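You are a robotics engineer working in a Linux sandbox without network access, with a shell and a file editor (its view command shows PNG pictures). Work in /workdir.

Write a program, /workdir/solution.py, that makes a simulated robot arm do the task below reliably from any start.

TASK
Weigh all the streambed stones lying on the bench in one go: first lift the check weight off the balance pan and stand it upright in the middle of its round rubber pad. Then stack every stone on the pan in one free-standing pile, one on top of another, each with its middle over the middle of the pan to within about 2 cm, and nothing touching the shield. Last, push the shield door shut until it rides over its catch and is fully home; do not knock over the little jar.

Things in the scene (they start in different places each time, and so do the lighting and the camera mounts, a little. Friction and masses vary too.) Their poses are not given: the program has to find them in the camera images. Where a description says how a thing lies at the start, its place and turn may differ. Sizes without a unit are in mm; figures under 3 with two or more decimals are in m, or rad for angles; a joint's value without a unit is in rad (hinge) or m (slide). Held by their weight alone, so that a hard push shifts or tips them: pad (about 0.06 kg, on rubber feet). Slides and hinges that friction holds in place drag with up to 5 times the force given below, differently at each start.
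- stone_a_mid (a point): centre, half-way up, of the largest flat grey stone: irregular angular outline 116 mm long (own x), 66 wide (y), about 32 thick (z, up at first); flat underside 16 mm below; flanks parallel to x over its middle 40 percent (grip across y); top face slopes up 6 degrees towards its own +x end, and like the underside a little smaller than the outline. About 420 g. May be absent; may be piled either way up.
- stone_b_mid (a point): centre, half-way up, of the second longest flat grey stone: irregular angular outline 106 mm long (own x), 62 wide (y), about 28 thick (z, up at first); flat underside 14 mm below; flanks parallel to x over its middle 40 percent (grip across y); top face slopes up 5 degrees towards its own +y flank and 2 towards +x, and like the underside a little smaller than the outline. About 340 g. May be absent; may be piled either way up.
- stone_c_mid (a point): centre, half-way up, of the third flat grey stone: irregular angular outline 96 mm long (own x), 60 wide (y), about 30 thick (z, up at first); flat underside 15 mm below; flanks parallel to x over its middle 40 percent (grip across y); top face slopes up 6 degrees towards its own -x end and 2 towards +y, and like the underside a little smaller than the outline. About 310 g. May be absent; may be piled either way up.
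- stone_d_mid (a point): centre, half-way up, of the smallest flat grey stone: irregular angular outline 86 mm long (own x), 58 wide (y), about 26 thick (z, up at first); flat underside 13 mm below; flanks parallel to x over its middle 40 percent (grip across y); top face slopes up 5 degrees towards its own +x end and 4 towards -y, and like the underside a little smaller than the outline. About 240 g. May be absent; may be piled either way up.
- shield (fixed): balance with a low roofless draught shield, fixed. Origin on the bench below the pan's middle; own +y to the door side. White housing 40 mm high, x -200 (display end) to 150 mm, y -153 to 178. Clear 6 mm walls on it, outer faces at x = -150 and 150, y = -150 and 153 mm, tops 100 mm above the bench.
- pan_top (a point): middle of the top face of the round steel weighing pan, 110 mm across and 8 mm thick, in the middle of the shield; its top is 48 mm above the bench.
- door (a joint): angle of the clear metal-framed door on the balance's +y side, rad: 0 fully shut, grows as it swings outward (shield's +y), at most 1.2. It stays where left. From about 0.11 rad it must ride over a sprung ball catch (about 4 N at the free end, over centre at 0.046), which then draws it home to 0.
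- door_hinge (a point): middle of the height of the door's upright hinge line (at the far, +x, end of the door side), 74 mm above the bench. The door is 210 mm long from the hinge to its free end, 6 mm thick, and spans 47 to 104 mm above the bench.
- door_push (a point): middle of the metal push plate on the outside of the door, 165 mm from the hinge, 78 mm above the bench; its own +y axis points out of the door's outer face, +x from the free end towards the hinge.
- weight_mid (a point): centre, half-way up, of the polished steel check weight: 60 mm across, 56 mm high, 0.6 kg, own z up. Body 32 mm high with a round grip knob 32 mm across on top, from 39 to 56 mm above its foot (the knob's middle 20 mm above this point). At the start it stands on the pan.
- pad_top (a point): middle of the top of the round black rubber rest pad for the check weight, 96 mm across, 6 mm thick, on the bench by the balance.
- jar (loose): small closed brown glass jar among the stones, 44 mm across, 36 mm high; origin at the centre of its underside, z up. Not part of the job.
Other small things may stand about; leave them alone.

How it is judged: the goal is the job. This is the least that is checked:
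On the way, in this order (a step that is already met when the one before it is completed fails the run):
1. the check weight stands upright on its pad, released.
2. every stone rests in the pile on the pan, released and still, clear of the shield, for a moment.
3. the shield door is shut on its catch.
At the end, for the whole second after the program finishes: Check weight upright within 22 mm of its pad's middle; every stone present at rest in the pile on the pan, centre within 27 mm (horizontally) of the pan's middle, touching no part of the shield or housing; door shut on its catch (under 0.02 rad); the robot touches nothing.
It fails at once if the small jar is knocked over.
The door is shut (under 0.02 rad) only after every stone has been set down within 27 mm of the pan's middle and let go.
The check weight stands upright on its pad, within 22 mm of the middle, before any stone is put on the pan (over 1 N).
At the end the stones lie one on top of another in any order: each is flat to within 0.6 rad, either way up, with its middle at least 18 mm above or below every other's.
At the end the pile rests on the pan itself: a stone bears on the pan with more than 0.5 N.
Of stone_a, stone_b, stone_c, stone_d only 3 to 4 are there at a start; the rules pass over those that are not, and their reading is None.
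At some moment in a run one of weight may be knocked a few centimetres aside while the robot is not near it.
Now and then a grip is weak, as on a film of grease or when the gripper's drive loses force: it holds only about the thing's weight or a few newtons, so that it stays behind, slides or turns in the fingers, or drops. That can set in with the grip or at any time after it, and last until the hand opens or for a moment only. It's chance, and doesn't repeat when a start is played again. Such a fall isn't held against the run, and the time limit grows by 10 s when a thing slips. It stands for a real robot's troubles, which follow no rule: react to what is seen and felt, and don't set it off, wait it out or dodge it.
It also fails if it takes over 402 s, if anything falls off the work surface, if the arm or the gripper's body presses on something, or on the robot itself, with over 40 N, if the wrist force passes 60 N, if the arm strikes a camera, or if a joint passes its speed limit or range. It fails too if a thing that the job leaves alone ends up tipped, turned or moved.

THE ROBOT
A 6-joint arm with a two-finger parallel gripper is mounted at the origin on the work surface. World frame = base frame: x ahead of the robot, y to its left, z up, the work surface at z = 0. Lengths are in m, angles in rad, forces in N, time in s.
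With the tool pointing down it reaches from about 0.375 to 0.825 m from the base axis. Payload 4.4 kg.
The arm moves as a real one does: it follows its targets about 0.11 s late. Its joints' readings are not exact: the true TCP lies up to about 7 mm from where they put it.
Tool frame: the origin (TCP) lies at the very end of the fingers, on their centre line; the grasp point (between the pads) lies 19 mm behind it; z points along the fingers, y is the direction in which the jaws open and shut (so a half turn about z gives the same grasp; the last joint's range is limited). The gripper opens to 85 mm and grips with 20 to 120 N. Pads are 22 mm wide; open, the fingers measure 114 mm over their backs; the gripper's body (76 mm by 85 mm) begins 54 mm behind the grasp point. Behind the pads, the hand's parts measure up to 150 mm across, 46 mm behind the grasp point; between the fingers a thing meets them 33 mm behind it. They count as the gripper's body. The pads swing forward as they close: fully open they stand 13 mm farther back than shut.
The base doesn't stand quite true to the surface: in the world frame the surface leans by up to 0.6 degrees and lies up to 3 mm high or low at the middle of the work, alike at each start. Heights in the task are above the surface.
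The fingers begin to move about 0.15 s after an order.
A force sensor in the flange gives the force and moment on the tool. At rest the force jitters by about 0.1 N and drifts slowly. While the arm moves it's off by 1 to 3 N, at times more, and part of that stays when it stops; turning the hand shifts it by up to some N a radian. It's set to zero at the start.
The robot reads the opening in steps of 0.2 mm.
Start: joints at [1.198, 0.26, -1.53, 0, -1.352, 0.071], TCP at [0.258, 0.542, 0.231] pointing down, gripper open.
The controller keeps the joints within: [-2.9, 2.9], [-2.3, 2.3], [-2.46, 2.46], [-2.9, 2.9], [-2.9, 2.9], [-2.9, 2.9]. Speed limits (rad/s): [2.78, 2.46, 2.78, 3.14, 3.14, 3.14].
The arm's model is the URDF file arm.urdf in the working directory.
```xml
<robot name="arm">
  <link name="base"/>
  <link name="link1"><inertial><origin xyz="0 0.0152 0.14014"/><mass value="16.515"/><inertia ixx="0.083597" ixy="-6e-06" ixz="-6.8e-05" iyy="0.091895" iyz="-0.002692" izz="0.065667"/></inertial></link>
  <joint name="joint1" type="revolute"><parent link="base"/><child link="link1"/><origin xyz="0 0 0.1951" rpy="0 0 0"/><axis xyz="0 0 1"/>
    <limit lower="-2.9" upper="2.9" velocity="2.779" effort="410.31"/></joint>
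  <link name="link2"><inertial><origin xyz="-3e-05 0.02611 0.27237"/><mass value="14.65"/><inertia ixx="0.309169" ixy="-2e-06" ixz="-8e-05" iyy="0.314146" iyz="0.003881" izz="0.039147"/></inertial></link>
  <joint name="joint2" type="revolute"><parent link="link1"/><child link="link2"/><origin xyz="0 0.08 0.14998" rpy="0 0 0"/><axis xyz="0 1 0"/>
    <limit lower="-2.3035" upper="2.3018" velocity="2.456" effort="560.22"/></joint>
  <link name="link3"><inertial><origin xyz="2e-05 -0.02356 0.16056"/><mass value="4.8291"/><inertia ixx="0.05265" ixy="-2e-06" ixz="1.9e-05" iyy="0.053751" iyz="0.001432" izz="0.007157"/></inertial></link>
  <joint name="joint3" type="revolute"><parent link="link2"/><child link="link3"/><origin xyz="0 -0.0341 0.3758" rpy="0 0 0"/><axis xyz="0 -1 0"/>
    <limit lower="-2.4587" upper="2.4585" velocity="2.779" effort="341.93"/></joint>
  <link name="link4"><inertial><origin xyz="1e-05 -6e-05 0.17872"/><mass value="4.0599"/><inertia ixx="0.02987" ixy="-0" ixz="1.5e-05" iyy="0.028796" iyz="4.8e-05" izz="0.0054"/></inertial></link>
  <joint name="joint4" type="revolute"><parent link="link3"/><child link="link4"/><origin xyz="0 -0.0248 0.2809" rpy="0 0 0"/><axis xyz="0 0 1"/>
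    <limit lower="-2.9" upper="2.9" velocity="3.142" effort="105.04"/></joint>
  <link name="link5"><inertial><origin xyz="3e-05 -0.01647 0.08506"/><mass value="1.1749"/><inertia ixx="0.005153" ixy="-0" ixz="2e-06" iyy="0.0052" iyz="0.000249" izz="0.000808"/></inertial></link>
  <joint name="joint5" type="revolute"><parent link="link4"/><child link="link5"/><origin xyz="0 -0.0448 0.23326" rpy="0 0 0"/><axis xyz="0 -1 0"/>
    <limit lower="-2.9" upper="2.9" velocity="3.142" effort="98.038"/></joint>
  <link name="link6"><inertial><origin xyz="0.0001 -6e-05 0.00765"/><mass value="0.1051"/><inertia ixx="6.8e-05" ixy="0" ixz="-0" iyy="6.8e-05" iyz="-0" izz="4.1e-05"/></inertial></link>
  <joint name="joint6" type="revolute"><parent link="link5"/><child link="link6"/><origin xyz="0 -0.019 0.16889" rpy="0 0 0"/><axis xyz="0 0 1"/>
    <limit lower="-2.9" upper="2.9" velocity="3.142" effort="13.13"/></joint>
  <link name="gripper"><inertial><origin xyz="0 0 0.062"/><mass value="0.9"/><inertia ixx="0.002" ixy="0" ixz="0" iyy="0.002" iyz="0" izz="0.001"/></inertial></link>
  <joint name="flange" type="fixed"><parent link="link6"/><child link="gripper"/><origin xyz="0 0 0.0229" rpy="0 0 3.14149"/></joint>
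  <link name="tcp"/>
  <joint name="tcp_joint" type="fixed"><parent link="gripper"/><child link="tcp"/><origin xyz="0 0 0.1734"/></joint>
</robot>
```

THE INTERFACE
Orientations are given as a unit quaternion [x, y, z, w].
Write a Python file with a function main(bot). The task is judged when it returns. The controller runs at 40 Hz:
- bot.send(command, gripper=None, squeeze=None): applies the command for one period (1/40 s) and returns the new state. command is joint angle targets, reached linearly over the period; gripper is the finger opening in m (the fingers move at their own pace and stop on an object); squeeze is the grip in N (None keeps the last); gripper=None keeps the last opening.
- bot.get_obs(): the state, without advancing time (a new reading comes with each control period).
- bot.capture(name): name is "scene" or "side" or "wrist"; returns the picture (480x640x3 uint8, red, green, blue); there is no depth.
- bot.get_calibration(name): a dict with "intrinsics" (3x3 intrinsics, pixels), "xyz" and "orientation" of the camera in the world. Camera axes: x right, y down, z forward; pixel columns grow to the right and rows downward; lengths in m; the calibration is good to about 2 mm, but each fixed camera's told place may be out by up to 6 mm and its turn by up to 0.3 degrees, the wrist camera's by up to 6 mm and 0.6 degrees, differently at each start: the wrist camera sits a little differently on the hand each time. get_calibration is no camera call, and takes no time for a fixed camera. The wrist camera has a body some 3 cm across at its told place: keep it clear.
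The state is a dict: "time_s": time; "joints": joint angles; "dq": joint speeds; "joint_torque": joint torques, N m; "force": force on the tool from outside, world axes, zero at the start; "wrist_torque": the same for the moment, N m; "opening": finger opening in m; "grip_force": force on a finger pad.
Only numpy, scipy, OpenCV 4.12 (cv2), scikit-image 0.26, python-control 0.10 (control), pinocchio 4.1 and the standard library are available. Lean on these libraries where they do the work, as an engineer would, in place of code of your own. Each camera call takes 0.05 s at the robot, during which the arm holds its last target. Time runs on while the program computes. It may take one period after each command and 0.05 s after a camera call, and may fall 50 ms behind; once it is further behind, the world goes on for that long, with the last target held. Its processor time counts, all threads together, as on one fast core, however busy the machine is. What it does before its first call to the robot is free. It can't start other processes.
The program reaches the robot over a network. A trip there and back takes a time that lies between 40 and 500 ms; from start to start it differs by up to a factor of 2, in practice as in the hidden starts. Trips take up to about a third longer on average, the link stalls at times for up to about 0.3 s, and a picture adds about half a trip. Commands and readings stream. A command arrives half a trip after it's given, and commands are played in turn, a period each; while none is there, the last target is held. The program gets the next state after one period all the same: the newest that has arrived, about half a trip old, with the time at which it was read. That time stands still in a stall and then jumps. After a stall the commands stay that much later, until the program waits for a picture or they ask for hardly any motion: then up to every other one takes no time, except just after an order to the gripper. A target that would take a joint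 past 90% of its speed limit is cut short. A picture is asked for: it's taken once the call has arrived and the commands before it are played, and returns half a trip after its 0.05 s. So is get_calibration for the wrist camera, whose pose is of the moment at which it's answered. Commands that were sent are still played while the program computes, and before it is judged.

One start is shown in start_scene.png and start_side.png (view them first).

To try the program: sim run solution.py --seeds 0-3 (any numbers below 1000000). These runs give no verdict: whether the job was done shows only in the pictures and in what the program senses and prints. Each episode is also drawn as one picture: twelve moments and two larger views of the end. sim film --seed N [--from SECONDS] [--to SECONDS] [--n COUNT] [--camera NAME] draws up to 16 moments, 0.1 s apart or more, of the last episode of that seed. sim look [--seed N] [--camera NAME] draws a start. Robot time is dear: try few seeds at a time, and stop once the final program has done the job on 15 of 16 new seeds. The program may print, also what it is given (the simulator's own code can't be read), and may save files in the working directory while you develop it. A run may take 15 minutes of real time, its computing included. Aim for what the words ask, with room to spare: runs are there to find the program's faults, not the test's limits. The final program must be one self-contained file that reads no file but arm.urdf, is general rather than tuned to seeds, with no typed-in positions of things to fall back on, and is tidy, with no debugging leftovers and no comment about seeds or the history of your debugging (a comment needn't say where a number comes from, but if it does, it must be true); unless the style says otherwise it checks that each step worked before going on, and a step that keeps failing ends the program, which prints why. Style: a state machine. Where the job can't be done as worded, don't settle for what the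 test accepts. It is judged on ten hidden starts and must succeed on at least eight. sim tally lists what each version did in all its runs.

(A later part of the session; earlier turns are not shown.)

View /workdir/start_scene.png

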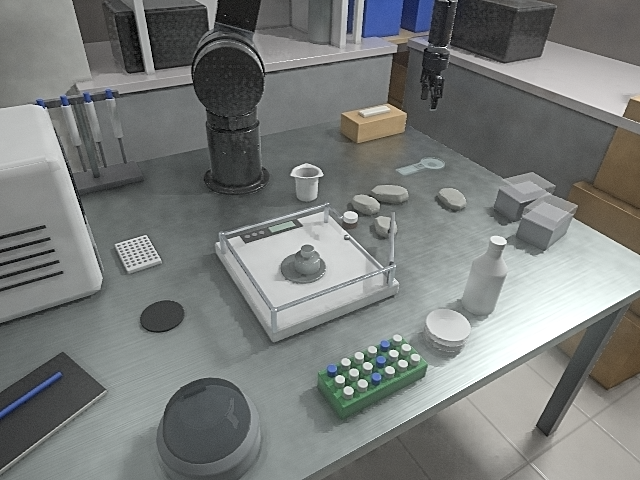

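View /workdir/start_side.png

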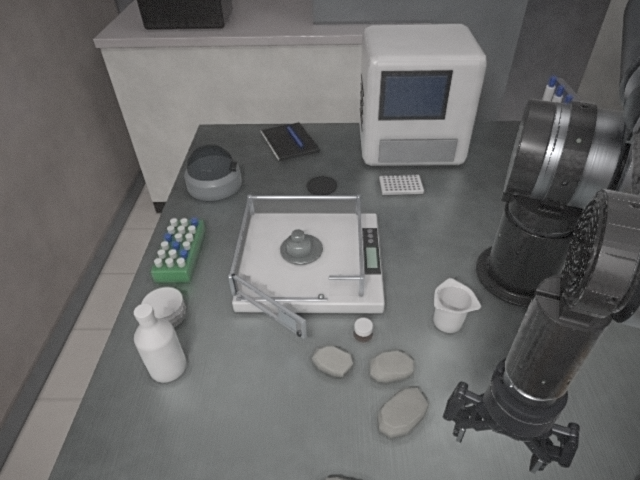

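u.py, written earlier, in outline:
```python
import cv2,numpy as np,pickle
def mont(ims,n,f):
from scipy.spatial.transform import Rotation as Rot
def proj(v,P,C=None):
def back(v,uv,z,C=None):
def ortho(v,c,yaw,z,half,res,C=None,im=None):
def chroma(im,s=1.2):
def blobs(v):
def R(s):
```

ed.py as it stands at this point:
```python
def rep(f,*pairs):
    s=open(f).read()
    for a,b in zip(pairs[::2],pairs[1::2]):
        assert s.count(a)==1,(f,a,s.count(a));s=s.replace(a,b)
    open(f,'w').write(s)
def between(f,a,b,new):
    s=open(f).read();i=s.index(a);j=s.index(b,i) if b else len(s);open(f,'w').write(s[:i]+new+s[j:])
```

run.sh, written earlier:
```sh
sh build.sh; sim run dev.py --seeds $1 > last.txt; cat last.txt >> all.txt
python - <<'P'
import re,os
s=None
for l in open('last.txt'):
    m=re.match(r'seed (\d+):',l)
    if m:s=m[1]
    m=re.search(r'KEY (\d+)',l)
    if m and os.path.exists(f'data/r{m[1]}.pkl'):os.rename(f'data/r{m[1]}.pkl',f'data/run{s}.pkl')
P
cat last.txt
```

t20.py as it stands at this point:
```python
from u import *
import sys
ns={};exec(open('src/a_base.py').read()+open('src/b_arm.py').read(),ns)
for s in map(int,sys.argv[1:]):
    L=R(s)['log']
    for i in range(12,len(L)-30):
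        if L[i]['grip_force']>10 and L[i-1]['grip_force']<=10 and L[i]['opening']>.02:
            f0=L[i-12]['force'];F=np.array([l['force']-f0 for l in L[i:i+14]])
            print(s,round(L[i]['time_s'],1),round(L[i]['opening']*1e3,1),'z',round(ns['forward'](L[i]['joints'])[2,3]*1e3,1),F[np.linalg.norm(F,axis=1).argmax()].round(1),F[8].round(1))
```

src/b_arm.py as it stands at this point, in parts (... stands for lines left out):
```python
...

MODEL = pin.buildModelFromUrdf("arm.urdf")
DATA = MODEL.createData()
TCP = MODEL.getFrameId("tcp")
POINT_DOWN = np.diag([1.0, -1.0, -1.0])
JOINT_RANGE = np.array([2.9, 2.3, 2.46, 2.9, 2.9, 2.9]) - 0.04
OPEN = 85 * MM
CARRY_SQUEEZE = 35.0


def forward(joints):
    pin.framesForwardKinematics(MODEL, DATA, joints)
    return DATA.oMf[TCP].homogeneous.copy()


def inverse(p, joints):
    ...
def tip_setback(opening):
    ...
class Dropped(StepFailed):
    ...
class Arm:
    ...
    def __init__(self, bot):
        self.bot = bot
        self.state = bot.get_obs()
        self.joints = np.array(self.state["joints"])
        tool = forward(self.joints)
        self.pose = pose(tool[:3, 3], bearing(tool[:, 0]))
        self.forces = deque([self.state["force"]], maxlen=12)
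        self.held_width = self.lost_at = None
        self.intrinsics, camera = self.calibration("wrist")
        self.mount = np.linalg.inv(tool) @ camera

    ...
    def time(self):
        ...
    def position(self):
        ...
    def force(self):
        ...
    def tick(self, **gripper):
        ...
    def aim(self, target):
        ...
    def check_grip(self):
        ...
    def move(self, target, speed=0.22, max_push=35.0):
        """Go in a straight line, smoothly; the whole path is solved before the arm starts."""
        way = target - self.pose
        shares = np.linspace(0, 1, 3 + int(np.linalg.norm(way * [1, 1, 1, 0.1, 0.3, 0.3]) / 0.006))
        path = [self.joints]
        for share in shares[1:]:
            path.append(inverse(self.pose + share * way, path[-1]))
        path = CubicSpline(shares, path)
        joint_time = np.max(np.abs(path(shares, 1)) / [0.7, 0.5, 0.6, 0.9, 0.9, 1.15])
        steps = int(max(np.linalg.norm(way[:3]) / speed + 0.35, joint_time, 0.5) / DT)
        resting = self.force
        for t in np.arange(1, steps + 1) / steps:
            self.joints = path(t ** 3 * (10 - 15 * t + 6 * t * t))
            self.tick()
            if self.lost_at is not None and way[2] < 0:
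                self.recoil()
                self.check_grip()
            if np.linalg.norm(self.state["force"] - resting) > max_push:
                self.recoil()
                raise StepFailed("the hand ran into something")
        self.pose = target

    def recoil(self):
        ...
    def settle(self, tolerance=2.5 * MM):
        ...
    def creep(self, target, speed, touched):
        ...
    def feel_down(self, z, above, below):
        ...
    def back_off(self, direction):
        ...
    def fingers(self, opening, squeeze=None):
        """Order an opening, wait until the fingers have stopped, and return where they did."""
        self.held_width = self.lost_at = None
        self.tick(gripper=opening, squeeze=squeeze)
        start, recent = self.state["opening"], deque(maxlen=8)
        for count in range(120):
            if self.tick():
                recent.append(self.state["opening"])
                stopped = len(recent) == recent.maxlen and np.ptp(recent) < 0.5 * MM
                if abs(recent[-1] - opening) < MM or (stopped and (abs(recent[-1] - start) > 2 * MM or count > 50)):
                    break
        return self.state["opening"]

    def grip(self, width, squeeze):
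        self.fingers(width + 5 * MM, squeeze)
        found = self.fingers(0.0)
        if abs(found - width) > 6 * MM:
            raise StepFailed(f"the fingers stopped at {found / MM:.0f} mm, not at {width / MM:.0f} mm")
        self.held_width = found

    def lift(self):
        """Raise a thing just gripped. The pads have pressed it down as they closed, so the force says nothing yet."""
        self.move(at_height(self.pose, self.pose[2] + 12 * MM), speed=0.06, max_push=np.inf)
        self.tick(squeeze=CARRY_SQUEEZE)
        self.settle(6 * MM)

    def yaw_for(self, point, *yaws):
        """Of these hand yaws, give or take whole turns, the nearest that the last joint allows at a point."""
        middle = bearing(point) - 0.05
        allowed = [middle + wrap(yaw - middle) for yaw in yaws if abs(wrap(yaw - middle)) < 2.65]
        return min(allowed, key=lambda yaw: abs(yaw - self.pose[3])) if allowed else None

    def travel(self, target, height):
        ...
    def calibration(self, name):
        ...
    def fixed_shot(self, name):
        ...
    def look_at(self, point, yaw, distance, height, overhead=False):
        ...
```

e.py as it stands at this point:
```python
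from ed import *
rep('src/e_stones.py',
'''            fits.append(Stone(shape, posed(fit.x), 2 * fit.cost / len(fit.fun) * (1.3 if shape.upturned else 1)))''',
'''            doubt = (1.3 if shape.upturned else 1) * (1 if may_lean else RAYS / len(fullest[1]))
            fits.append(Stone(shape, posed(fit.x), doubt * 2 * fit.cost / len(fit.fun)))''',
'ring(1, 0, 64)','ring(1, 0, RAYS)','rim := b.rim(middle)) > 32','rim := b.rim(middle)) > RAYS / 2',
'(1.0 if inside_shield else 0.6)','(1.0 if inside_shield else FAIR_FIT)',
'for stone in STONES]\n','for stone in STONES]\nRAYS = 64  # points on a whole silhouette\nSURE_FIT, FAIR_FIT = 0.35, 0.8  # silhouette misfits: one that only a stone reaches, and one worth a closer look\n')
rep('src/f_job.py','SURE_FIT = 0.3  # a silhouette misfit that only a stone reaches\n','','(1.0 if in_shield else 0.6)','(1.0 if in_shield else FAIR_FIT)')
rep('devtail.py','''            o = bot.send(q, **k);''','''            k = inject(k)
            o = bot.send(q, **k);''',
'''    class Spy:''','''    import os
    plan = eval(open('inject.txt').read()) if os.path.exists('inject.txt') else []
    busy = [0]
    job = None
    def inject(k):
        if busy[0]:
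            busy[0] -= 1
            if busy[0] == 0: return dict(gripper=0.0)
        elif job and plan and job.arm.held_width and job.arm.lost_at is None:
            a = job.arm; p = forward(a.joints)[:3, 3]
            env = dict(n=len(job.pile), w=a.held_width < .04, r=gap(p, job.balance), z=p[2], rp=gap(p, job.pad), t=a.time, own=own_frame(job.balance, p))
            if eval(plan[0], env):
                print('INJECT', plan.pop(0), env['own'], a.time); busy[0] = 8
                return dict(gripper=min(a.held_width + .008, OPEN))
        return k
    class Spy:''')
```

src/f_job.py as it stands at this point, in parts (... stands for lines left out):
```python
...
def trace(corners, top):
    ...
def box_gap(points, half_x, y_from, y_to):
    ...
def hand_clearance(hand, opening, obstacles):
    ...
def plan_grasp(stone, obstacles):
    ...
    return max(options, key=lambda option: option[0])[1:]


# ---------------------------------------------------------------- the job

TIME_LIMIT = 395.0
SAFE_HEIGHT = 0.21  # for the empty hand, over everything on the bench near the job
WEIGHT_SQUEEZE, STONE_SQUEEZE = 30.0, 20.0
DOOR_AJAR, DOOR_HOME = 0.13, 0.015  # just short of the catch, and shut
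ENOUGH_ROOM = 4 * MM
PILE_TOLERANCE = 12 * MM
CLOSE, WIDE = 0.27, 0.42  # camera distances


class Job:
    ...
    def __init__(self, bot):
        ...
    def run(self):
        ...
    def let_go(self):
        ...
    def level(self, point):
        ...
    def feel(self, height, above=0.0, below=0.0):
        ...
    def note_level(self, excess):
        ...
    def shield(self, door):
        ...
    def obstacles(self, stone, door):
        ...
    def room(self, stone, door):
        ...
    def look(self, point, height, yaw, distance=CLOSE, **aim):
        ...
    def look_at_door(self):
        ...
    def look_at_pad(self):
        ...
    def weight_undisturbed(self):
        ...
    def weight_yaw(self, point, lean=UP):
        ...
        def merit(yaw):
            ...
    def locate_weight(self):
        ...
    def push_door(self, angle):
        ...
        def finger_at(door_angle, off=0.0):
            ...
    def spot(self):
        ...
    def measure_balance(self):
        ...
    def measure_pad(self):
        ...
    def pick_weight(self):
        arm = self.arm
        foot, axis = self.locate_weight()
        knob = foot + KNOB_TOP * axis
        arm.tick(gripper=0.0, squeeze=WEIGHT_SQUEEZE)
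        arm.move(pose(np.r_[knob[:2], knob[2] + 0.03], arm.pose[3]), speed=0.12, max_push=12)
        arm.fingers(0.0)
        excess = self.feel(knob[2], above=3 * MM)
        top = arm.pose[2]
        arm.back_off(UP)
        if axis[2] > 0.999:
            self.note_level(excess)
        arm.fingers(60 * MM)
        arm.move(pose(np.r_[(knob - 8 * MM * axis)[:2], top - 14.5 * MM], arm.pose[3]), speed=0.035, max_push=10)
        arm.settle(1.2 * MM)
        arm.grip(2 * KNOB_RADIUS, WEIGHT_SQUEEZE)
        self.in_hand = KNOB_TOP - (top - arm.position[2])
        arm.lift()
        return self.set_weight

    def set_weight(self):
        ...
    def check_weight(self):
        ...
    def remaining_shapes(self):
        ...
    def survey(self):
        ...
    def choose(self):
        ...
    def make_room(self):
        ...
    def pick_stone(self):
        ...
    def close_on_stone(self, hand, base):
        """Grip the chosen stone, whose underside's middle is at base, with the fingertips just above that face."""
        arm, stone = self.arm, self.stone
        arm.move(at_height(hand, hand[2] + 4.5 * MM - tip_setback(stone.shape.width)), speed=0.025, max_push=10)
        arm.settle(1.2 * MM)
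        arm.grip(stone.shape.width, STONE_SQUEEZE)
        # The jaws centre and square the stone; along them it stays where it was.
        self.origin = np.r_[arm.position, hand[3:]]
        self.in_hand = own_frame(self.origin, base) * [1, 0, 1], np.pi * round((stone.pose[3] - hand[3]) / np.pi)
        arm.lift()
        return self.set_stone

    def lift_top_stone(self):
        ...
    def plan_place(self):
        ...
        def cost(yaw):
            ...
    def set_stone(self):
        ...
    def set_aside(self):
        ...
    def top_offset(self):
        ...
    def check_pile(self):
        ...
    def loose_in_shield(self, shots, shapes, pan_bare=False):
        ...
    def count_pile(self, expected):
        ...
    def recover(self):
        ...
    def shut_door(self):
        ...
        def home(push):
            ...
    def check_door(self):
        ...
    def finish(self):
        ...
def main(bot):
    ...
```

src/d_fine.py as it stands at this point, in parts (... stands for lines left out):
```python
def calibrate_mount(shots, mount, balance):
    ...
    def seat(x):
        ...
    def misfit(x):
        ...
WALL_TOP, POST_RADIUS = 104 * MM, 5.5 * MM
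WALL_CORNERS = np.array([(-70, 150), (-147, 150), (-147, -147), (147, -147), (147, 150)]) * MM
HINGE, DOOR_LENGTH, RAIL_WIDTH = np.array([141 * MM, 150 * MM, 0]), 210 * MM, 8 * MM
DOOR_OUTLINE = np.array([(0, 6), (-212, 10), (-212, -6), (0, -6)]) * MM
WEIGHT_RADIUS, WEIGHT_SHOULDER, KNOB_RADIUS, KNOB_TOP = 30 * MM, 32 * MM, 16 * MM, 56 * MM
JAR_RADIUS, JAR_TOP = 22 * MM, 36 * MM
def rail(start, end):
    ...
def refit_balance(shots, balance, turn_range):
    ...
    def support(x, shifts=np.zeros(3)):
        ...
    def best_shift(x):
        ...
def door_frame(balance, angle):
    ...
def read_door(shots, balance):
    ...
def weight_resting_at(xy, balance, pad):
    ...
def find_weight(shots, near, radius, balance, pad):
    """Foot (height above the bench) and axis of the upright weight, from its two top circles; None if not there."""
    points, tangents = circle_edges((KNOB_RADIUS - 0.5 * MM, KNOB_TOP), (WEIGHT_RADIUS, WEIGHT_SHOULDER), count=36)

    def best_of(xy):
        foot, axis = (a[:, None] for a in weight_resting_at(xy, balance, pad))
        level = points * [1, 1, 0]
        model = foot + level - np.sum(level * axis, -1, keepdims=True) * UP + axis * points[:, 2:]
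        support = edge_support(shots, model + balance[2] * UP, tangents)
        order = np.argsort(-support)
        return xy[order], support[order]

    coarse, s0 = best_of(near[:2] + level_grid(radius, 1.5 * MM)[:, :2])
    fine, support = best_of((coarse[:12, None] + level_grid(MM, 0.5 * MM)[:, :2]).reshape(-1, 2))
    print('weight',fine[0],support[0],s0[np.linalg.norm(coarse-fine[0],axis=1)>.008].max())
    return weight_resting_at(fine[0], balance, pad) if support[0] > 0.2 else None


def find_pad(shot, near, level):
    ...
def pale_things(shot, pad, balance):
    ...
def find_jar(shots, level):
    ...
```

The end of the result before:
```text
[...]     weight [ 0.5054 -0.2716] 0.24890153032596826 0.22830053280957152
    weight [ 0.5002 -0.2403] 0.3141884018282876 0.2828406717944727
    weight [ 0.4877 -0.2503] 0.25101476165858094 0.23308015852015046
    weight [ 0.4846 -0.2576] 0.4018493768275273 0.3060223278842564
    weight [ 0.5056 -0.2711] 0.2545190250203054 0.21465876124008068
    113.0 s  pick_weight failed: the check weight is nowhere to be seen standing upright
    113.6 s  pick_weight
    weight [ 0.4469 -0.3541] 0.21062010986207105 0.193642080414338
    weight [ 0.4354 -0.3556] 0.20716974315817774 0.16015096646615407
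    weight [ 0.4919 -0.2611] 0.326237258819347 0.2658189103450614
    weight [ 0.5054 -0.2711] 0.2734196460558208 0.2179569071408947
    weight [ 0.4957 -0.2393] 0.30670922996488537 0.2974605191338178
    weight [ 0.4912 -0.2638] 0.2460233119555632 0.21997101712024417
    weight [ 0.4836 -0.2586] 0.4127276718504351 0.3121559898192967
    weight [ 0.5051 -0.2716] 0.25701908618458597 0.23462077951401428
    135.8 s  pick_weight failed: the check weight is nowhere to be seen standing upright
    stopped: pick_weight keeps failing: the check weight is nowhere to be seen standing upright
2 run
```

```bash
cd /workdir && python -c "
from u import *
r=R(40);S=[s for s in r['shots'] if 71<s['t']<84 and s['q'] is not None][:3]
r=R(41);T=[s for s in r['shots'] if 51<s['t']<72 and s['q'] is not None][1:4]
mont([s['im'] for s in S+T],3,'m.png')
show(40,47.6,51,2)
print([ (round(l['time_s'],2),l['force'].round(1)) for l in R(40)['log'] if np.linalg.norm(l['force'])>30])
"; sim film --seed 40 --from 69.5 --to 72 --n 8
```

View /workdir/m.png

```text
47.61 [543.5 -26.6  88.4] [ 0.   0.1 -0. ] [ 0.3 -0.6 -0.1] [0.02 0.01 0.01] 37.0 0.0
47.64 [543.5 -26.6  88.4] [ 0.   0.1 -0. ] [ 0.6 -0.4 -0.1] [0.02 0.01 0.01] 37.0 0.0
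47.71 [543.5 -26.6  88.4] [ 0.   0.1 -0. ] [ 0.3 -0.5  0.2] [0.01 0.01 0.03] 37.0 0.0
47.76 [543.5 -26.6  88.4] [ 0.   0.1 -0. ] [ 0.3 -0.5  0.1] [0.02 0.01 0.02] 37.0 0.0
47.81 [543.5 -26.6  88.4] [ 0.   0.1 -0. ] [ 0.3 -0.8 -0.1] [0.02 0.02 0.02] 37.0 0.0
47.86 [543.5 -26.6  88.4] [ 0.   0.1 -0. ] [ 0.4 -0.5 -0.1] [0.02 0.02 0.01] 37.0 0.0
47.90 [543.5 -26.6  88.4] [ 0.   0.1 -0. ] [ 0.7 -0.6 -0.1] [0.02 0.02 0.01] 35.6 0.0
47.95 [543.5 -26.6  88.4] [0.1 0.1 0.1] [-1.6 -4.3 17.5] [-0.45  0.42  0.02] 30.5 30.4
48.01 [543.5 -26.6  88.4] [0.1 0.1 0.1] [-1.4 -4.9 19.8] [-0.67  0.23  0.02] 30.5 30.7
48.05 [543.5 -26.6  88.4] [0.1 0.1 0.1] [-1.3 -5.5 19.7] [-0.72  0.22  0.01] 30.5 30.7
48.10 [543.5 -26.6  88.4] [0.1 0.1 0.1] [-1.4 -4.8 19.1] [-0.71  0.23  0.02] 30.5 30.7
48.15 [543.5 -26.6  88.4] [ 0.   0.1 -0. ] [-0.  -1.1 -1.5] [-0.01  0.04  0.02] 30.5 30.4
48.21 [543.5 -26.6  88.7] [ 0.   0.1 -0.3] [ 0.5 -0.7 -1.2] [0.02 0.03 0.02] 30.5 30.4
48.26 [543.5 -26.6  89.5] [ 0.   0.1 -1.1] [ 0.2 -1.2 -1.4] [0.03 0.03 0.02] 30.5 30.4
48.31 [543.5 -26.6  90.9] [ 0.   0.1 -2.5] [ 0.1 -0.8 -1.1] [0.04 0.03 0.02] 30.5 30.4
48.35 [543.5 -26.6  92.8] [ 0.   0.1 -4.4] [ 0.2 -1.2 -1.2] [0.03 0.03 0.02] 30.5 30.4
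48.41 [543.5 -26.6  94.9] [ 0.   0.1 -6.5] [ 0.4 -0.9 -0.9] [0.03 0.04 0.02] 30.5 30.4
48.46 [543.5 -26.6  97. ] [ 0.   0.1 -8.6] [ 0.4 -0.7 -1. ] [0.03 0.03 0.02] 30.5 30.4
48.49 [543.5 -26.6  98.7] [  0.    0.1 -10.3] [ 0.2 -0.8 -1.2] [0.03 0.04 0.02] 30.5 30.4
48.55 [543.5 -26.6  99.8] [  0.    0.1 -11.4] [-0.2 -0.9 -1.1] [0.04 0.04 0.02] 30.5 30.4
48.61 [543.5 -26.6 100.3] [  0.    0.1 -11.9] [ 0.1 -1.1 -0.9] [0.03 0.03 0.02] 30.5 30.4
48.66 [543.5 -26.6 100.4] [  0.    0.1 -12. ] [ 0.3 -0.5 -1.1] [0.03 0.04 0.02] 30.5 30.4
48.69 [543.5 -26.6 100.4] [  0.    0.1 -12. ] [ 0.7 -1.  -0.9] [0.03 0.04 0.01] 30.5 30.4
48.73 [543.5 -26.6 100.4] [ -0.2   0.1 -11.9] [ 2.  -0.4 -2. ] [ 0.07 -0.25  0.01] 30.5 30.2
48.80 [543.5 -26.6 100.4] [ -2.2   0.1 -10.9] [ 0.8 -0.3 -2.6] [ 0.04 -0.08  0.01] 30.5 29.8
48.85 [543.5 -26.6 100.4] [-3.4  0.  -9.4] [ 1.1 -0.1 -2.4] [ 0.03 -0.06  0.01] 30.3 29.8
48.90 [543.5 -26.6 100.4] [-3.8  0.  -7.5] [ 1.   0.1 -2.9] [ 0.13 -0.04  0.  ] 30.1 29.8
48.96 [543.5 -26.6 100.4] [-3.9  0.  -5.2] [ 0.1 -0.4 -3.4] [ 0.11 -0.01  0.02] 29.7 37.2
49.01 [543.5 -26.6 100.4] [-3.4  0.  -3.3] [ 0.1 -1.  -3.4] [-0.08  0.12  0.02] 29.3 34.7
49.06 [543.5 -26.6 100.4] [-2.5  0.  -1.7] [-0.7 -0.9 -2.8] [0.01 0.16 0.02] 28.9 34.7
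49.10 [543.5 -26.6 100.4] [-1.7  0.1 -0.8] [-0.2 -1.  -2.4] [0.02 0.15 0.01] 28.5 34.7
49.15 [543.5 -26.6 100.4] [-0.8  0.1 -0.1] [-0.2 -0.  -2.6] [0.07 0.15 0.03] 27.9 34.6
49.20 [543.5 -26.6 100.4] [-0.2 -0.1  0.4] [ 0.1  0.1 -2.4] [0.09 0.12 0.01] 27.3 34.6
49.24 [543.5 -26.6 100.4] [ 0.4 -0.2  1.1] [-1.5  6.6 61.5] [1.02 0.27 0.04] 24.8 38.7
49.31 [543.5 -26.6 100.4] [ 2.2 -0.2  2.4] [ 0.1 -1.  19.7] [0.02 0.04 0.01] 14.1 9.9
49.34 [543.5 -26.6 100.4] [ 2.6 -0.2  2.7] [ 0.4 -0.7  0.6] [ 0.03 -0.03  0.02] 8.7 0.1
49.39 [543.5 -26.6 100.4] [ 2.6 -0.3  2.7] [ 0.7 -0.7 -0.2] [ 0.01 -0.    0.02] 1.2 0.0
49.39 [543.5 -26.6 100.4] [ 2.6 -0.3  2.7] [ 0.7 -0.7 -0.2] [ 0.01 -0.    0.02] 1.2 0.0
49.51 [543.5 -26.6 100.4] [ 2.5 -0.4  2.6] [ 0.4 -0.6 -0.4] [0.01 0.   0.01] 0.0 0.0
49.56 [543.5 -26.6 100.9] [ 2.5 -0.4  2.1] [ 0.5 -0.4 -0.5] [0.02 0.01 0.02] 0.0 0.0
49.60 [543.5 -26.6 102.6] [ 2.5 -0.4  0.5] [ 0.4 -0.3 -0.1] [0.02 0.01 0.01] 0.0 0.0
49.64 [543.5 -26.6 105.8] [ 2.5 -0.4 -2.7] [ 0.1 -0.6 -0. ] [0.01 0.01 0.02] 0.0 0.0
49.69 [543.5 -26.6 110.5] [ 2.5 -0.4 -7.4] [ 0.5 -0.6  0.1] [0.02 0.   0.01] 0.0 0.0
49.74 [543.5 -26.6 116.6] [  2.5  -0.4 -13.5] [ 0.5 -0.3 -0.4] [0.01 0.01 0.01] 0.0 0.0
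49.80 [543.5 -26.6 123.7] [  2.5  -0.4 -20.6] [ 0.1 -0.5 -0.4] [0.02 0.   0.01] 0.0 0.0
49.85 [543.5 -26.6 131.3] [  2.5  -0.4 -28.2] [ 0.5 -0.9 -0.2] [0.02 0.01 0.01] 0.0 0.0
49.88 [543.5 -26.6 138.9] [  2.4  -0.4 -35.8] [0.4 0.4 0.1] [ 0.01 -0.01  0.01] 0.0 0.0
49.95 [543.5 -26.6 146. ] [  1.4  -0.4 -42.9] [ 0.4 -0.7 -0. ] [0.02 0.   0.02] 0.0 0.0
50.01 [543.5 -26.6 152.1] [ -0.3  -0.4 -49. ] [ 0.4 -0.3 -0.3] [ 0.03 -0.02  0.01] 0.0 0.0
50.05 [543.5 -26.6 156.8] [ -2.2  -0.5 -53.5] [ 0.6 -1.2 -0.7] [0.02 0.01 0.02] 0.0 0.0
50.10 [543.5 -26.6 160. ] [ -4.4  -0.6 -54.9] [ 0.3 -0.1 -1. ] [0.01 0.04 0.01] 0.0 0.0
50.16 [543.5 -26.6 161.6] [ -5.6  -0.6 -51.3] [ 0.1 -0.4 -1.4] [0.02 0.03 0.03] 0.0 0.0
50.18 [543.5 -26.6 162.2] [ -5.5  -0.6 -48.4] [ 0.   0.  -1.3] [0.02 0.01 0.01] 0.0 0.0
50.26 [543.5 -26.6 162.2] [ -3.5  -0.5 -34.8] [ 0.2 -0.4 -1. ] [0.02 0.01 0.02] 0.0 0.0
50.31 [543.5 -26.6 162.5] [ -1.4  -0.5 -24.7] [0.7 0.5 0.8] [0.02 0.01 0.03] 0.0 0.0
50.36 [543.5 -26.6 163.5] [  0.6  -0.4 -15.5] [-0.2 -0.9  1.2] [ 0.03 -0.01  0.01] 0.0 0.0
50.40 [543.5 -26.6 165.4] [  2.   -0.4 -10. ] [ 0.6 -1.6  0.2] [ 0.03 -0.01  0.03] 0.0 0.0
50.46 [543.5 -26.6 168.3] [ 3.3 -0.3 -5.1] [ 0.1 -0.   1.1] [ 0.01 -0.01  0.  ] 0.0 0.0
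50.51 [543.5 -26.6 172.2] [ 3.6 -0.3 -5.3] [ 0.6 -0.7  0.5] [ 0.02 -0.    0.01] 0.0 0.0
50.55 [543.5 -26.6 176.9] [ 3.4 -0.3 -8.9] [ 0.7 -0.4  0.7] [ 0.01 -0.    0.01] 0.0 0.0
50.61 [543.5 -26.6 182. ] [  2.8  -0.4 -14.2] [ 0.3 -0.5 -0.4] [0.01 0.02 0.01] 0.0 0.0
50.65 [543.5 -26.6 187.4] [  2.5  -0.4 -20. ] [ 0.5 -0.4 -0.5] [0.02 0.01 0.01] 0.0 0.0
50.68 [543.5 -26.6 192.8] [  2.2  -0.4 -25.7] [ 0.3 -0.6 -0.1] [0.03 0.01 0.02] 0.0 0.0
50.75 [543.5 -26.6 197.7] [  1.   -0.4 -31.6] [ 0.1 -0.2  0.2] [0.02 0.01 0.01] 0.0 0.0
50.81 [543.5 -26.6 202. ] [ -0.8  -0.5 -36.2] [-0.2 -0.2 -0.7] [0.02 0.02 0.02] 0.0 0.0
50.85 [543.5 -26.6 205.4] [ -2.   -0.5 -39.1] [ 0.7 -0.1 -1.1] [0.01 0.04 0.01] 0.0 0.0
50.91 [543.5 -26.6 207.9] [ -3.2  -0.5 -39.8] [ 0.3 -0.7 -0.9] [0.02 0.02 0.02] 0.0 0.0
50.95 [543.5 -26.6 209.3] [ -3.5  -0.5 -38.7] [ 0.3 -0.9 -0.5] [0.03 0.03 0.03] 0.0 0.0
[(49.23, array([-2.1, 17.2, 26.5])), (49.24, array([-1.5,  6.6, 61.5])), (49.27, array([-0.3, 10.1, 62. ]))]
picture: /workdir/pics/part_3_40.png
```

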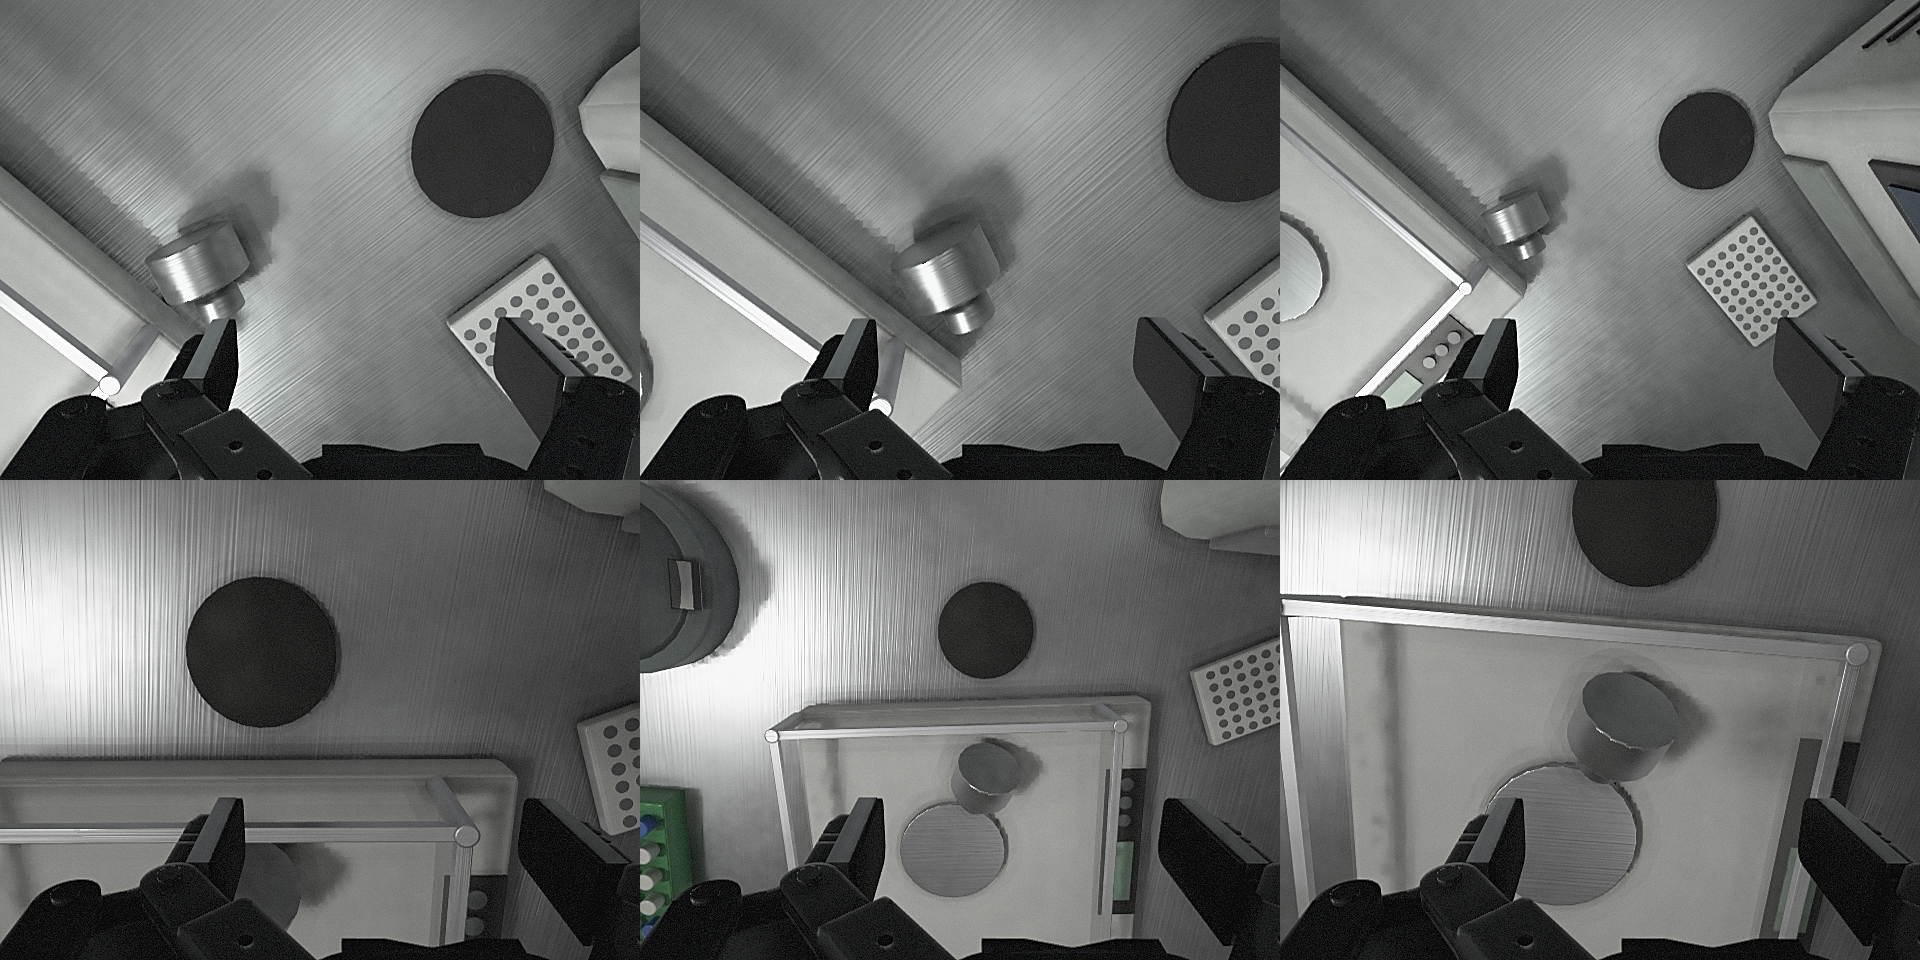

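```bash
cd /workdir && grep -h "^ *weight \[" all.txt | sed 's/.*\] //' | awk '{printf "%.2f/%.2f ", $1,$2}' | fold -w 200; cat > e.py <<'E'
from ed import *
between('src/b_arm.py','\n    def lift','\n    def yaw_for','')
rep('src/b_arm.py','CARRY_SQUEEZE = 35.0\n','',
'self.held_width = self.lost_at = None\n        self.intrinsics','self.held_width = self.lost_at = self.force_before_grip = None\n        self.intrinsics',
'''        resting = self.force
        for t in''','''        # Closing pads press a thing down, and that force goes as it is lifted.
        resting = np.array([self.force, self.force_before_grip if self.held_width and way[2] > 0 else self.force])
        for t in''',
'np.linalg.norm(self.state["force"] - resting) > max_push','np.linalg.norm(self.state["force"] - resting, axis=1).min() > max_push',
'''        found = self.fingers(0.0)
''','''        self.force_before_grip = self.force
        found = self.fingers(0.0)
''')
s=open('src/f_job.py').read().replace('        arm.lift()\n','').replace('= 30.0, 20.0','= 26.0, 22.0');open('src/f_job.py','w').write(s)
E
python e.py; sed -n '/def grip/,/def yaw_for/p' src/b_arm.py
```

```text
0.52/0.26 0.56/0.21 0.68/0.33 0.66/0.30 0.63/0.32 0.66/0.26 0.62/0.33 0.65/0.28 0.62/0.32 0.63/0.27 0.63/0.32 0.58/0.27 0.58/0.25 0.80/0.29 0.78/0.31 0.75/0.30 0.79/0.39 0.67/0.37 0.68/0.37 0.86/0.33 
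0.81/0.37 0.53/0.35 0.47/0.29 0.64/0.40 0.54/0.29 0.54/0.31 0.69/0.39 0.66/0.41 0.65/0.30 0.63/0.28 0.55/0.30 0.58/0.29 0.54/0.30 0.57/0.30 0.54/0.33 0.46/0.26 0.66/0.38 0.57/0.28 0.58/0.26 0.81/0.38 
0.56/0.28 0.57/0.29 0.74/0.39 0.55/0.28 0.56/0.29 0.75/0.40 0.65/0.31 0.63/0.30 0.76/0.39 0.58/0.30 0.57/0.30 0.79/0.37 0.57/0.26 0.60/0.28 0.82/0.34 0.58/0.30 0.59/0.32 0.62/0.32 0.58/0.30 0.30/0.22 
0.29/0.25 0.33/0.32 0.35/0.30 0.21/0.20 0.21/0.19 0.21/0.18 0.21/0.20 0.21/0.18 0.21/0.18 0.20/0.19 0.21/0.20 0.56/0.30 0.59/0.28 0.23/0.20 0.20/0.17 0.32/0.29 0.25/0.21 0.30/0.29 0.25/0.23 0.38/0.30 
0.29/0.24 0.20/0.19 0.31/0.29 0.26/0.22 0.30/0.29 0.25/0.24 0.40/0.31 0.28/0.23 0.20/0.18 0.32/0.28 0.25/0.23 0.31/0.28 0.25/0.23 0.40/0.31 0.25/0.21 0.21/0.19 0.21/0.16 0.33/0.27 0.27/0.22 0.31/0.30 
0.25/0.22 0.41/0.31 0.26/0.23     def grip(self, width, squeeze):
        self.fingers(width + 5 * MM, squeeze)
        self.force_before_grip = self.force
        found = self.fingers(0.0)
        if abs(found - width) > 6 * MM:
            raise StepFailed(f"the fingers stopped at {found / MM:.0f} mm, not at {width / MM:.0f} mm")
        self.held_width = found

    def yaw_for(self, point, *yaws):
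```

```bash
cd /workdir && sed -i 's/if support\[0\] > 0.2 else None/if support[0] > 0.33 else None/' src/d_fine.py && echo "['not w and n==0 and r<.003 and z<.11', 'not w and n==1 and r<.13']" > inject.txt && sh run.sh 40,41
```

```text
undefined set() unused {None}
seed 40: ran (352.78 s, 8.54 s of it while the program computed)
  peaks (forces smoothed over 0.04 s; joint_speed as a share of its limit): {'wrist_N': 31.76, 'joint_speed': 0.68}
  printed:
      0.0 s  spot
      0.0 s  measure_balance
       pan 0.81   pan 0.68   pan 0.73   pan 0.74   pan 0.8calib [ 4.153  -1.17   -0.0497  0.3643  0.3268  0.0609 -4.0054 -3.7206] [0.4001 0.2807 0.5602 0.5757 0.3492]
    door 0.5460000000000005 0.6101494616945423 0.37414568579232854
     23.9 s  measure_pad
       pad [ 0.3737 -0.3746 -0.0065] 0.9038478059621254 0.3
     28.6 s  pick_weight
    weight [ 0.545  -0.0247] 0.5863980609179741 0.30591809697118516
    weight [ 0.5435 -0.0262] 0.6090406382346429 0.2910438638293355
       felt -1.3 level 0.0 [ 0.4 -0.7 -0.1]
     48.1 s  set_weight
       felt -2.2 level -1.3 [ 0.2 -0.7 -5.4]
     63.0 s  check_weight
       pad [ 0.3913 -0.2538 -0.0065] 0.9161593294645393 0.16250001
       pad [ 0.3911 -0.2545 -0.0065] 0.8761975301731136 0.3
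       pad [ 0.391  -0.2544 -0.0065] 0.9449934797759156 0.3
    weight [ 0.391  -0.2549] 0.8001413262283585 0.3270731393667828
             the weight stands 0 mm from the pad's middle
     70.0 s  survey
       cand [ 0.352  0.246 -0.008 -0.291  0.     0.   ] ([('c', 0.13), ('b', 0.49), ('c', 0.61)], [64])
       cand [ 0.46   0.251 -0.012 -1.523  0.     0.   ] ([('d', 0.08), ('d', 0.63), ('c', 0.92)], [64])
       cand [ 0.813  0.274 -0.012 -0.448  0.     0.   ] ([('b', 1.8), ('c', 1.83), ('c', 1.85)], [42])
       cand [ 0.619  0.338 -0.008 -0.665  0.     0.   ] ([('b', 0.15), ('a', 0.74), ('b', 0.76)], [64])
       cand [ 0.33   0.548 -0.013  4.052  0.     0.   ] ([('a', 3.69), ('a', 3.73), ('b', 3.8)], [42])
       cand [ 0.262  0.614 -0.012  1.288  0.     0.   ] ([('a', 3.33), ('a', 3.76), ('b', 3.9)], [35])
    jar [0.4155 0.3392 0.    ] 0.7875661999686608 1
             stones still to pile: c, d, b
       rooms [ 71.   24.  -11.3] 0.5460000000000005
     81.8 s  pick_stone
       close [ 0.6195  0.3409 -0.0057 -0.6597  0.      0.    ] ([('b', 0.12), ('a', 0.52), ('a', 0.63)], [64]) [0.    0.003 0.002 0.005 0.    0.   ]
       room 0.07409016302598635 0.082
       felt 2.7 level -1.3 [ 0.1 -0.3 -0. ]
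     97.1 s  set_stone
    INJECT not w and n==0 and r<.003 and z<.11 [ 0.     -0.      0.1216] 101.05
    102.5 s  set_stone failed: the load left the fingers
    104.0 s  recover
       top b [ 0.009  -0.0045  0.     -0.09    0.      0.    ] 0.5375896847631875
       cand [ 0.56  -0.037  0.056 -0.698 -0.079 -0.067] ([('c', 0.54), ('c', 0.6), ('c', 0.69)], [64, 64])
    122.8 s  survey
       cand [ 0.352  0.246 -0.008 -0.292  0.     0.   ] ([('c', 0.12), ('c', 0.44), ('c', 0.58)], [64])
       cand [ 0.46   0.25  -0.011 -1.522  0.     0.   ] ([('d', 0.09), ('d', 0.63), ('d', 0.73)], [64])
       cand [ 0.804  0.272 -0.011 -0.718  0.     0.   ] ([('d', 2.0), ('c', 2.14), ('c', 2.24)], [43])
       cand [ 0.317  0.538 -0.013  0.68   0.     0.   ] ([('a', 3.6), ('d', 3.73), ('a', 4.25)], [37])
    jar [0.4159 0.34   0.    ] 0.8230833593495424 1
             stones still to pile: c, d
       rooms [ 24.9 -11.3] 0.5460000000000005
    134.3 s  pick_stone
       close [ 0.3546  0.2486 -0.0061 -0.265   0.      0.    ] ([('c', 0.14), ('c', 0.34), ('c', 0.58)], [64]) [0.002 0.002 0.002 0.027 0.    0.   ]
       room 0.011383458841124806 0.08
       felt -1.8 level 1.4 [-0.3 -0.6  0.1]
    150.7 s  set_stone
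    INJECT not w and n==1 and r<.13 [-0.0628  0.1096  0.1352] 154.0583
    155.8 s  set_stone failed: the load left the fingers
    157.0 s  recover
       top b [-0.0005 -0.0045  0.      0.05    0.      0.    ] 0.5783850666032082
       cand [ 0.56  -0.037  0.056 -0.694 -0.073 -0.063] ([('c', 0.53), ('c', 0.59), ('c', 0.68)], [64, 64])
       cand [ 0.528  0.064  0.041  2.681  0.156 -0.053] ([('c', 0.17), ('c', 0.46), ('c', 0.66)], [64, 55])
    184.4 s  lift_top_stone
    190.8 s  set_stone
       felt 0.2 level -1.3 [ 0.7  0.1 -2.7]
    203.5 s  check_pile
       top b [-0.0035  0.002   0.     -0.02    0.      0.    ] 0.7461694290570717
       cand [ 0.548 -0.027  0.039 -0.727  0.043  0.028] ([('b', 0.07), ('a', 0.25), ('b', 0.38)], [64])
       cand [ 0.526  0.063  0.037  2.706  0.067 -0.033] ([('c', 0.39), ('b', 0.46), ('b', 0.53)], [46])
    206.5 s  check_pile failed: the stone does not lie on the pile
    206.9 s  recover
       top b [-0.003  -0.0015  0.     -0.      0.      0.    ] 0.6058893830744871
       cand [ 0.549 -0.029  0.056 -0.692 -0.068 -0.024] ([('c', 0.53), ('c', 0.61), ('c', 0.68)], [64, 64])
       cand [ 0.528  0.064  0.042  2.685  0.15  -0.054] ([('c', 0.16), ('c', 0.44), ('c', 0.65)], [64, 55])
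       rooms [11.2] 0.5460000000000005
    223.9 s  pick_stone
       close [0.5256 0.0635 0.037  2.6963 0.0474 0.0091] ([('c', 0.09), ('c', 0.3), ('c', 0.57)], [64]) [-0.002 -0.001 -0.004  0.012 -0.103  0.063]
       room 0.007521045793150749 0.071
       felt 0.7 level -1.3 [-0.1 -0.4  0.1]
    242.1 s  set_stone
       felt 0.4 level -1.3 [ 0.3 -0.1 -2.3]
    254.5 s  check_pile
       top c [-0.003  -0.0025 -0.0004  0.02    0.      0.    ] 0.7015422284389239
             stone c lies 4 mm from the pan's middle
    257.1 s  survey
       cand [ 0.46   0.251 -0.011 -1.522  0.     0.   ] ([('d', 0.1), ('d', 0.64), ('d', 0.76)], [64])
       cand [ 0.805  0.272 -0.011 -0.766  0.     0.   ] ([('d', 1.76), ('d', 2.15), ('a', 2.3)], [42])
    jar [0.4153 0.3393 0.    ] 0.8105922340421301 1
             stones still to pile: d
       rooms [-11.4] 0.5460000000000005
    267.3 s  make_room
    door 0.5520000000000005 0.6891967824611651 0.3989754910432999
    door 0.14000000000000015 0.8322578437725343 0.4094993770341647
       rooms [48.8] 0.14000000000000015
    287.8 s  pick_stone
       close [ 0.4615  0.2504 -0.0076 -1.5208  0.      0.    ] ([('d', 0.11), ('d', 0.61), ('d', 0.71)], [64]) [ 0.001 -0.     0.003  0.002  0.     0.   ]
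       room 0.04914202363251417 0.077
    297.2 s  set_stone
       felt 0.0 level -1.3 [ 0.6 -0.7 -1.9]
    310.7 s  check_pile
       top d [-0.0025  0.0015  0.     -0.02    0.      0.    ] 0.7184091057948785
       cand [ 0.57  -0.092  0.032  4.649 -0.019 -0.003] ([('d', 1.47), ('b', 1.48), ('a', 1.49)], [51])
             stone d lies 3 mm from the pan's middle
    313.4 s  survey
       cand [ 0.818  0.273 -0.013 -0.304  0.     0.   ] ([('a', 2.3), ('a', 3.07), ('a', 4.9)], [42])
       cand [ 0.314  0.539 -0.013  3.941  0.     0.   ] ([('a', 3.11), ('a', 3.33), ('a', 4.04)], [41])
       cand [ 0.266  0.618 -0.011  1.304  0.     0.   ] ([('a', 3.91), ('a', 4.44), ('a', 5.41)], [35])
    jar [0.4163 0.3389 0.    ] 0.8142897573606942 1
             stones still to pile: none
    324.7 s  shut_door
    door 0.13800000000000015 0.8342053234415101 0.4337273818077796
       door contact -0.0016886505989054717
    342.9 s  check_door
    door -0.001999999999999974 0.833502003932207 0.4299451313749161
             the door stands at -0.002 rad
    348.3 s  finish
    349.0 s  done: 3 stones piled, weight on its pad, door shut
seed 41: ran (337.41 s, 7.13 s of it while the program computed)
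  peaks (forces smoothed over 0.04 s; joint_speed as a share of its limit): {'wrist_N': 31.83, 'joint_speed': 0.68}
  printed:
      0.0 s  spot
      0.0 s  measure_balance
       pan 0.78   pan 0.72   pan 0.72   pan 0.72   pan 0.79calib [ 1.2862  2.2606  0.5053  4.3887 -8.6755 -0.8529 -2.871  -2.4691] [0.9005 2.2111 1.2389 0.7702 0.2939]
    door 0.4320000000000004 0.9020001450222654 0.4592027745226775
     24.7 s  measure_pad
       pad [ 0.504  -0.3803  0.0029] 0.9216448892989365 0.3
     28.7 s  pick_weight
    weight [ 0.5206 -0.1615] 0.5659158935956173 0.2818947823768833
    weight [ 0.5206 -0.161 ] 0.5767113929953269 0.3178911038021407
       felt -2.3 level 0.0 [0.6 0.2 0.2]
     46.9 s  set_weight
       felt -0.7 level -2.3 [ 1.8  0.1 -5.7]
     60.3 s  check_weight
       pad [ 0.5041 -0.3803  0.0029] 0.9452048164368144 0.3
       pad [ 0.5041 -0.3803  0.0029] 0.9426330643737456 0.3
    weight [ 0.5041 -0.3803] 0.7393004705774665 0.2988879024545332
             the weight stands 0 mm from the pad's middle
     64.3 s  survey
       cand [ 0.829  0.138 -0.006  1.807  0.     0.   ] ([('c', 1.22), ('d', 1.51), ('d', 1.66)], [41])
       cand [ 0.528  0.229 -0.003 -1.245  0.     0.   ] ([('c', 0.06), ('c', 0.55), ('b', 0.76)], [64])
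       cand [ 0.548  0.35  -0.001  3.544  0.     0.   ] ([('a', 0.17), ('a', 0.5), ('b', 1.14)], [64])
       cand [0.323 0.284 0.001 0.93  0.    0.   ] ([('b', 0.14), ('b', 0.63), ('a', 0.76)], [64])
       cand [0.522 0.474 0.002 4.038 0.    0.   ] ([('d', 0.21), ('d', 0.56), ('c', 0.77)], [64])
    jar [0.4031 0.3515 0.    ] 0.7806284119286875 1
             stones still to pile: c, a, b, d
       rooms [31.3 61.9 54.6 42.1] 0.4320000000000004
     76.4 s  pick_stone
       close [0.5464 0.3511 0.0019 3.5496 0.     0.    ] ([('a', 0.14), ('a', 0.52), ('b', 1.2)], [64]) [-0.001  0.001  0.002  0.006  0.     0.   ]
       room 0.02996921786938054 0.085
       felt 3.3 level -2.3 [ 0.1 -0.1  0.3]
     92.0 s  set_stone
    INJECT not w and n==0 and r<.003 and z<.11 [0.0008 0.0002 0.1115] 96.5583
     98.0 s  set_stone failed: the load left the fingers
     99.6 s  recover
       cand [ 0.552 -0.197  0.051  3.799  0.032 -0.069] ([('a', 0.53), ('a', 0.85), ('a', 1.06)], [64, 64])
       rooms [23.8] 0.4320000000000004
    119.4 s  pick_stone
       close [ 0.5517 -0.1969  0.0515  3.7966  0.0305 -0.0072] ([('a', 0.39), ('a', 0.73), ('a', 0.88)], [64]) [ 0.     0.     0.001 -0.003 -0.002  0.062]
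       room 0.02459838872154708 0.085
       felt 8.4 level -2.3 [-0.1 -0.3 -0.2]
    133.6 s  set_stone
       felt 2.6 level -2.3 [-0.2 -0.  -2.9]
    145.7 s  check_pile
       top a [0.001  0.0005 0.     0.03   0.     0.    ] 0.6606889875780786
       cand [ 0.518 -0.156  0.049  3.792 -0.002  0.017] ([('a', 0.46), ('a', 0.8), ('a', 0.97)], [64])
             stone a lies 1 mm from the pan's middle
    148.4 s  survey
       cand [ 0.83   0.139 -0.006  1.794  0.     0.   ] ([('c', 1.11), ('d', 1.45), ('c', 1.56)], [41])
       cand [ 0.528  0.23  -0.003 -1.244  0.     0.   ] ([('c', 0.1), ('c', 0.31), ('c', 0.6)], [64])
       cand [ 0.789  0.322 -0.005  2.417  0.     0.   ] ([('d', 2.12), ('d', 2.2), ('c', 2.46)], [42])
       cand [0.323 0.284 0.001 0.937 0.    0.   ] ([('b', 0.14), ('b', 0.38), ('b', 0.61)], [64])
       cand [0.522 0.473 0.002 4.024 0.    0.   ] ([('d', 0.19), ('d', 0.61), ('d', 0.69)], [64])
    jar [0.403  0.3509 0.    ] 0.7664018444986547 1
             stones still to pile: c, b, d
       rooms [ 60.8  89.7 138. ] 0.4320000000000004
    159.3 s  pick_stone
       close [0.3252 0.2831 0.0017 0.9421 0.     0.    ] ([('b', 0.09), ('b', 0.35), ('b', 0.56)], [64]) [ 0.002 -0.001  0.001  0.005  0.     0.   ]
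       room 0.06050921926683486 0.082
       felt -1.5 level 1.0 [-0.5 -0.6  0.3]
    175.5 s  set_stone
    INJECT not w and n==1 and r<.13 [-0.0395  0.1188  0.1248] 178.2333
    179.2 s  set_stone failed: the load left the fingers
    180.4 s  recover
       top a [ 0.0005 -0.0015  0.      0.02    0.      0.    ] 0.6692363135646647
       cand [ 0.518 -0.154  0.067  3.765  0.122  0.077] ([('b', 1.15), ('b', 1.25), ('b', 1.48)], [64, 64])
       cand [ 0.466 -0.08   0.05   0.081 -0.022  0.084] ([('b', 0.97), ('b', 1.17), ('b', 1.29)], [64, 64])
       cand [ 0.518 -0.154  0.068  3.762  0.134  0.081] ([('b', 1.18), ('b', 1.28), ('b', 1.53)], [64, 64])
       rooms [9.1] 0.4320000000000004
    206.1 s  pick_stone
       close [ 0.4639 -0.0771  0.0571  0.0434  0.1024  0.0835] ([('b', 0.6), ('b', 0.73), ('b', 0.81)], [64]) [-0.002  0.003  0.007 -0.038  0.125 -0.001]
       room 0.004198343554872648 0.077
       felt 0.7 level -2.3 [ 0.3  0.4 -0.2]
    223.6 s  set_stone
       felt 0.2 level -2.3 [ 1.4  0.2 -3.6]
    235.6 s  check_pile
       top b [ 0.003  -0.001  -0.0002  0.04    0.      0.    ] 0.813441617695064
             stone b lies 3 mm from the pan's middle
    240.1 s  survey
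       cand [ 0.829  0.138 -0.006  1.822  0.     0.   ] ([('c', 1.42), ('c', 1.63), ('d', 1.75)], [41])
       cand [ 0.528  0.23  -0.002 -1.241  0.     0.   ] ([('c', 0.07), ('c', 0.28), ('c', 0.56)], [64])
       cand [0.522 0.474 0.002 4.025 0.    0.   ] ([('d', 0.19), ('d', 0.57), ('d', 0.72)], [64])
    jar [0.4032 0.3505 0.    ] 0.7906434361336232 1
             stones still to pile: c, d
       rooms [103.6 138.4] 0.4320000000000004
    251.8 s  pick_stone
       close [ 0.5281  0.2299  0.0024 -1.2427  0.      0.    ] ([('c', 0.11), ('c', 0.3), ('c', 0.56)], [64]) [-0.     0.     0.004 -0.002  0.     0.   ]
       room 0.09001235499883208 0.08
    262.3 s  set_stone
       felt 1.0 level -2.3 [ 0.1 -1.  -2.6]
    275.3 s  check_pile
       top c [-0.0005  0.      0.      0.02    0.      0.    ] 0.7099004694645847
             stone c lies 0 mm from the pan's middle
       rooms [138.4] 0.4320000000000004
    278.0 s  pick_stone
       close [0.5212 0.475  0.0006 4.074  0.     0.    ] ([('d', 0.11), ('d', 0.58), ('d', 0.72)], [64]) [-0.001  0.002 -0.001  0.049  0.     0.   ]
       room 0.12939933075549315 0.077
    289.8 s  set_stone
       felt -0.1 level -2.3 [ 0.1 -0.6 -2.5]
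    304.3 s  check_pile
       top d [-0.0005 -0.0005 -0.0001 -0.02    0.      0.    ] 0.5679760001632114
             stone d lies 1 mm from the pan's middle
    306.9 s  shut_door
    door 0.4340000000000004 0.8211162089159323 0.46630341718202595
       door contact -0.0030407305938727814
    328.0 s  check_door
    door 2.7755575615628914e-17 0.8959319021807292 0.681157443531196
             the door stands at 0.000 rad
    333.1 s  finish
    333.8 s  done: 4 stones piled, weight on its pad, door shut
2 run
```

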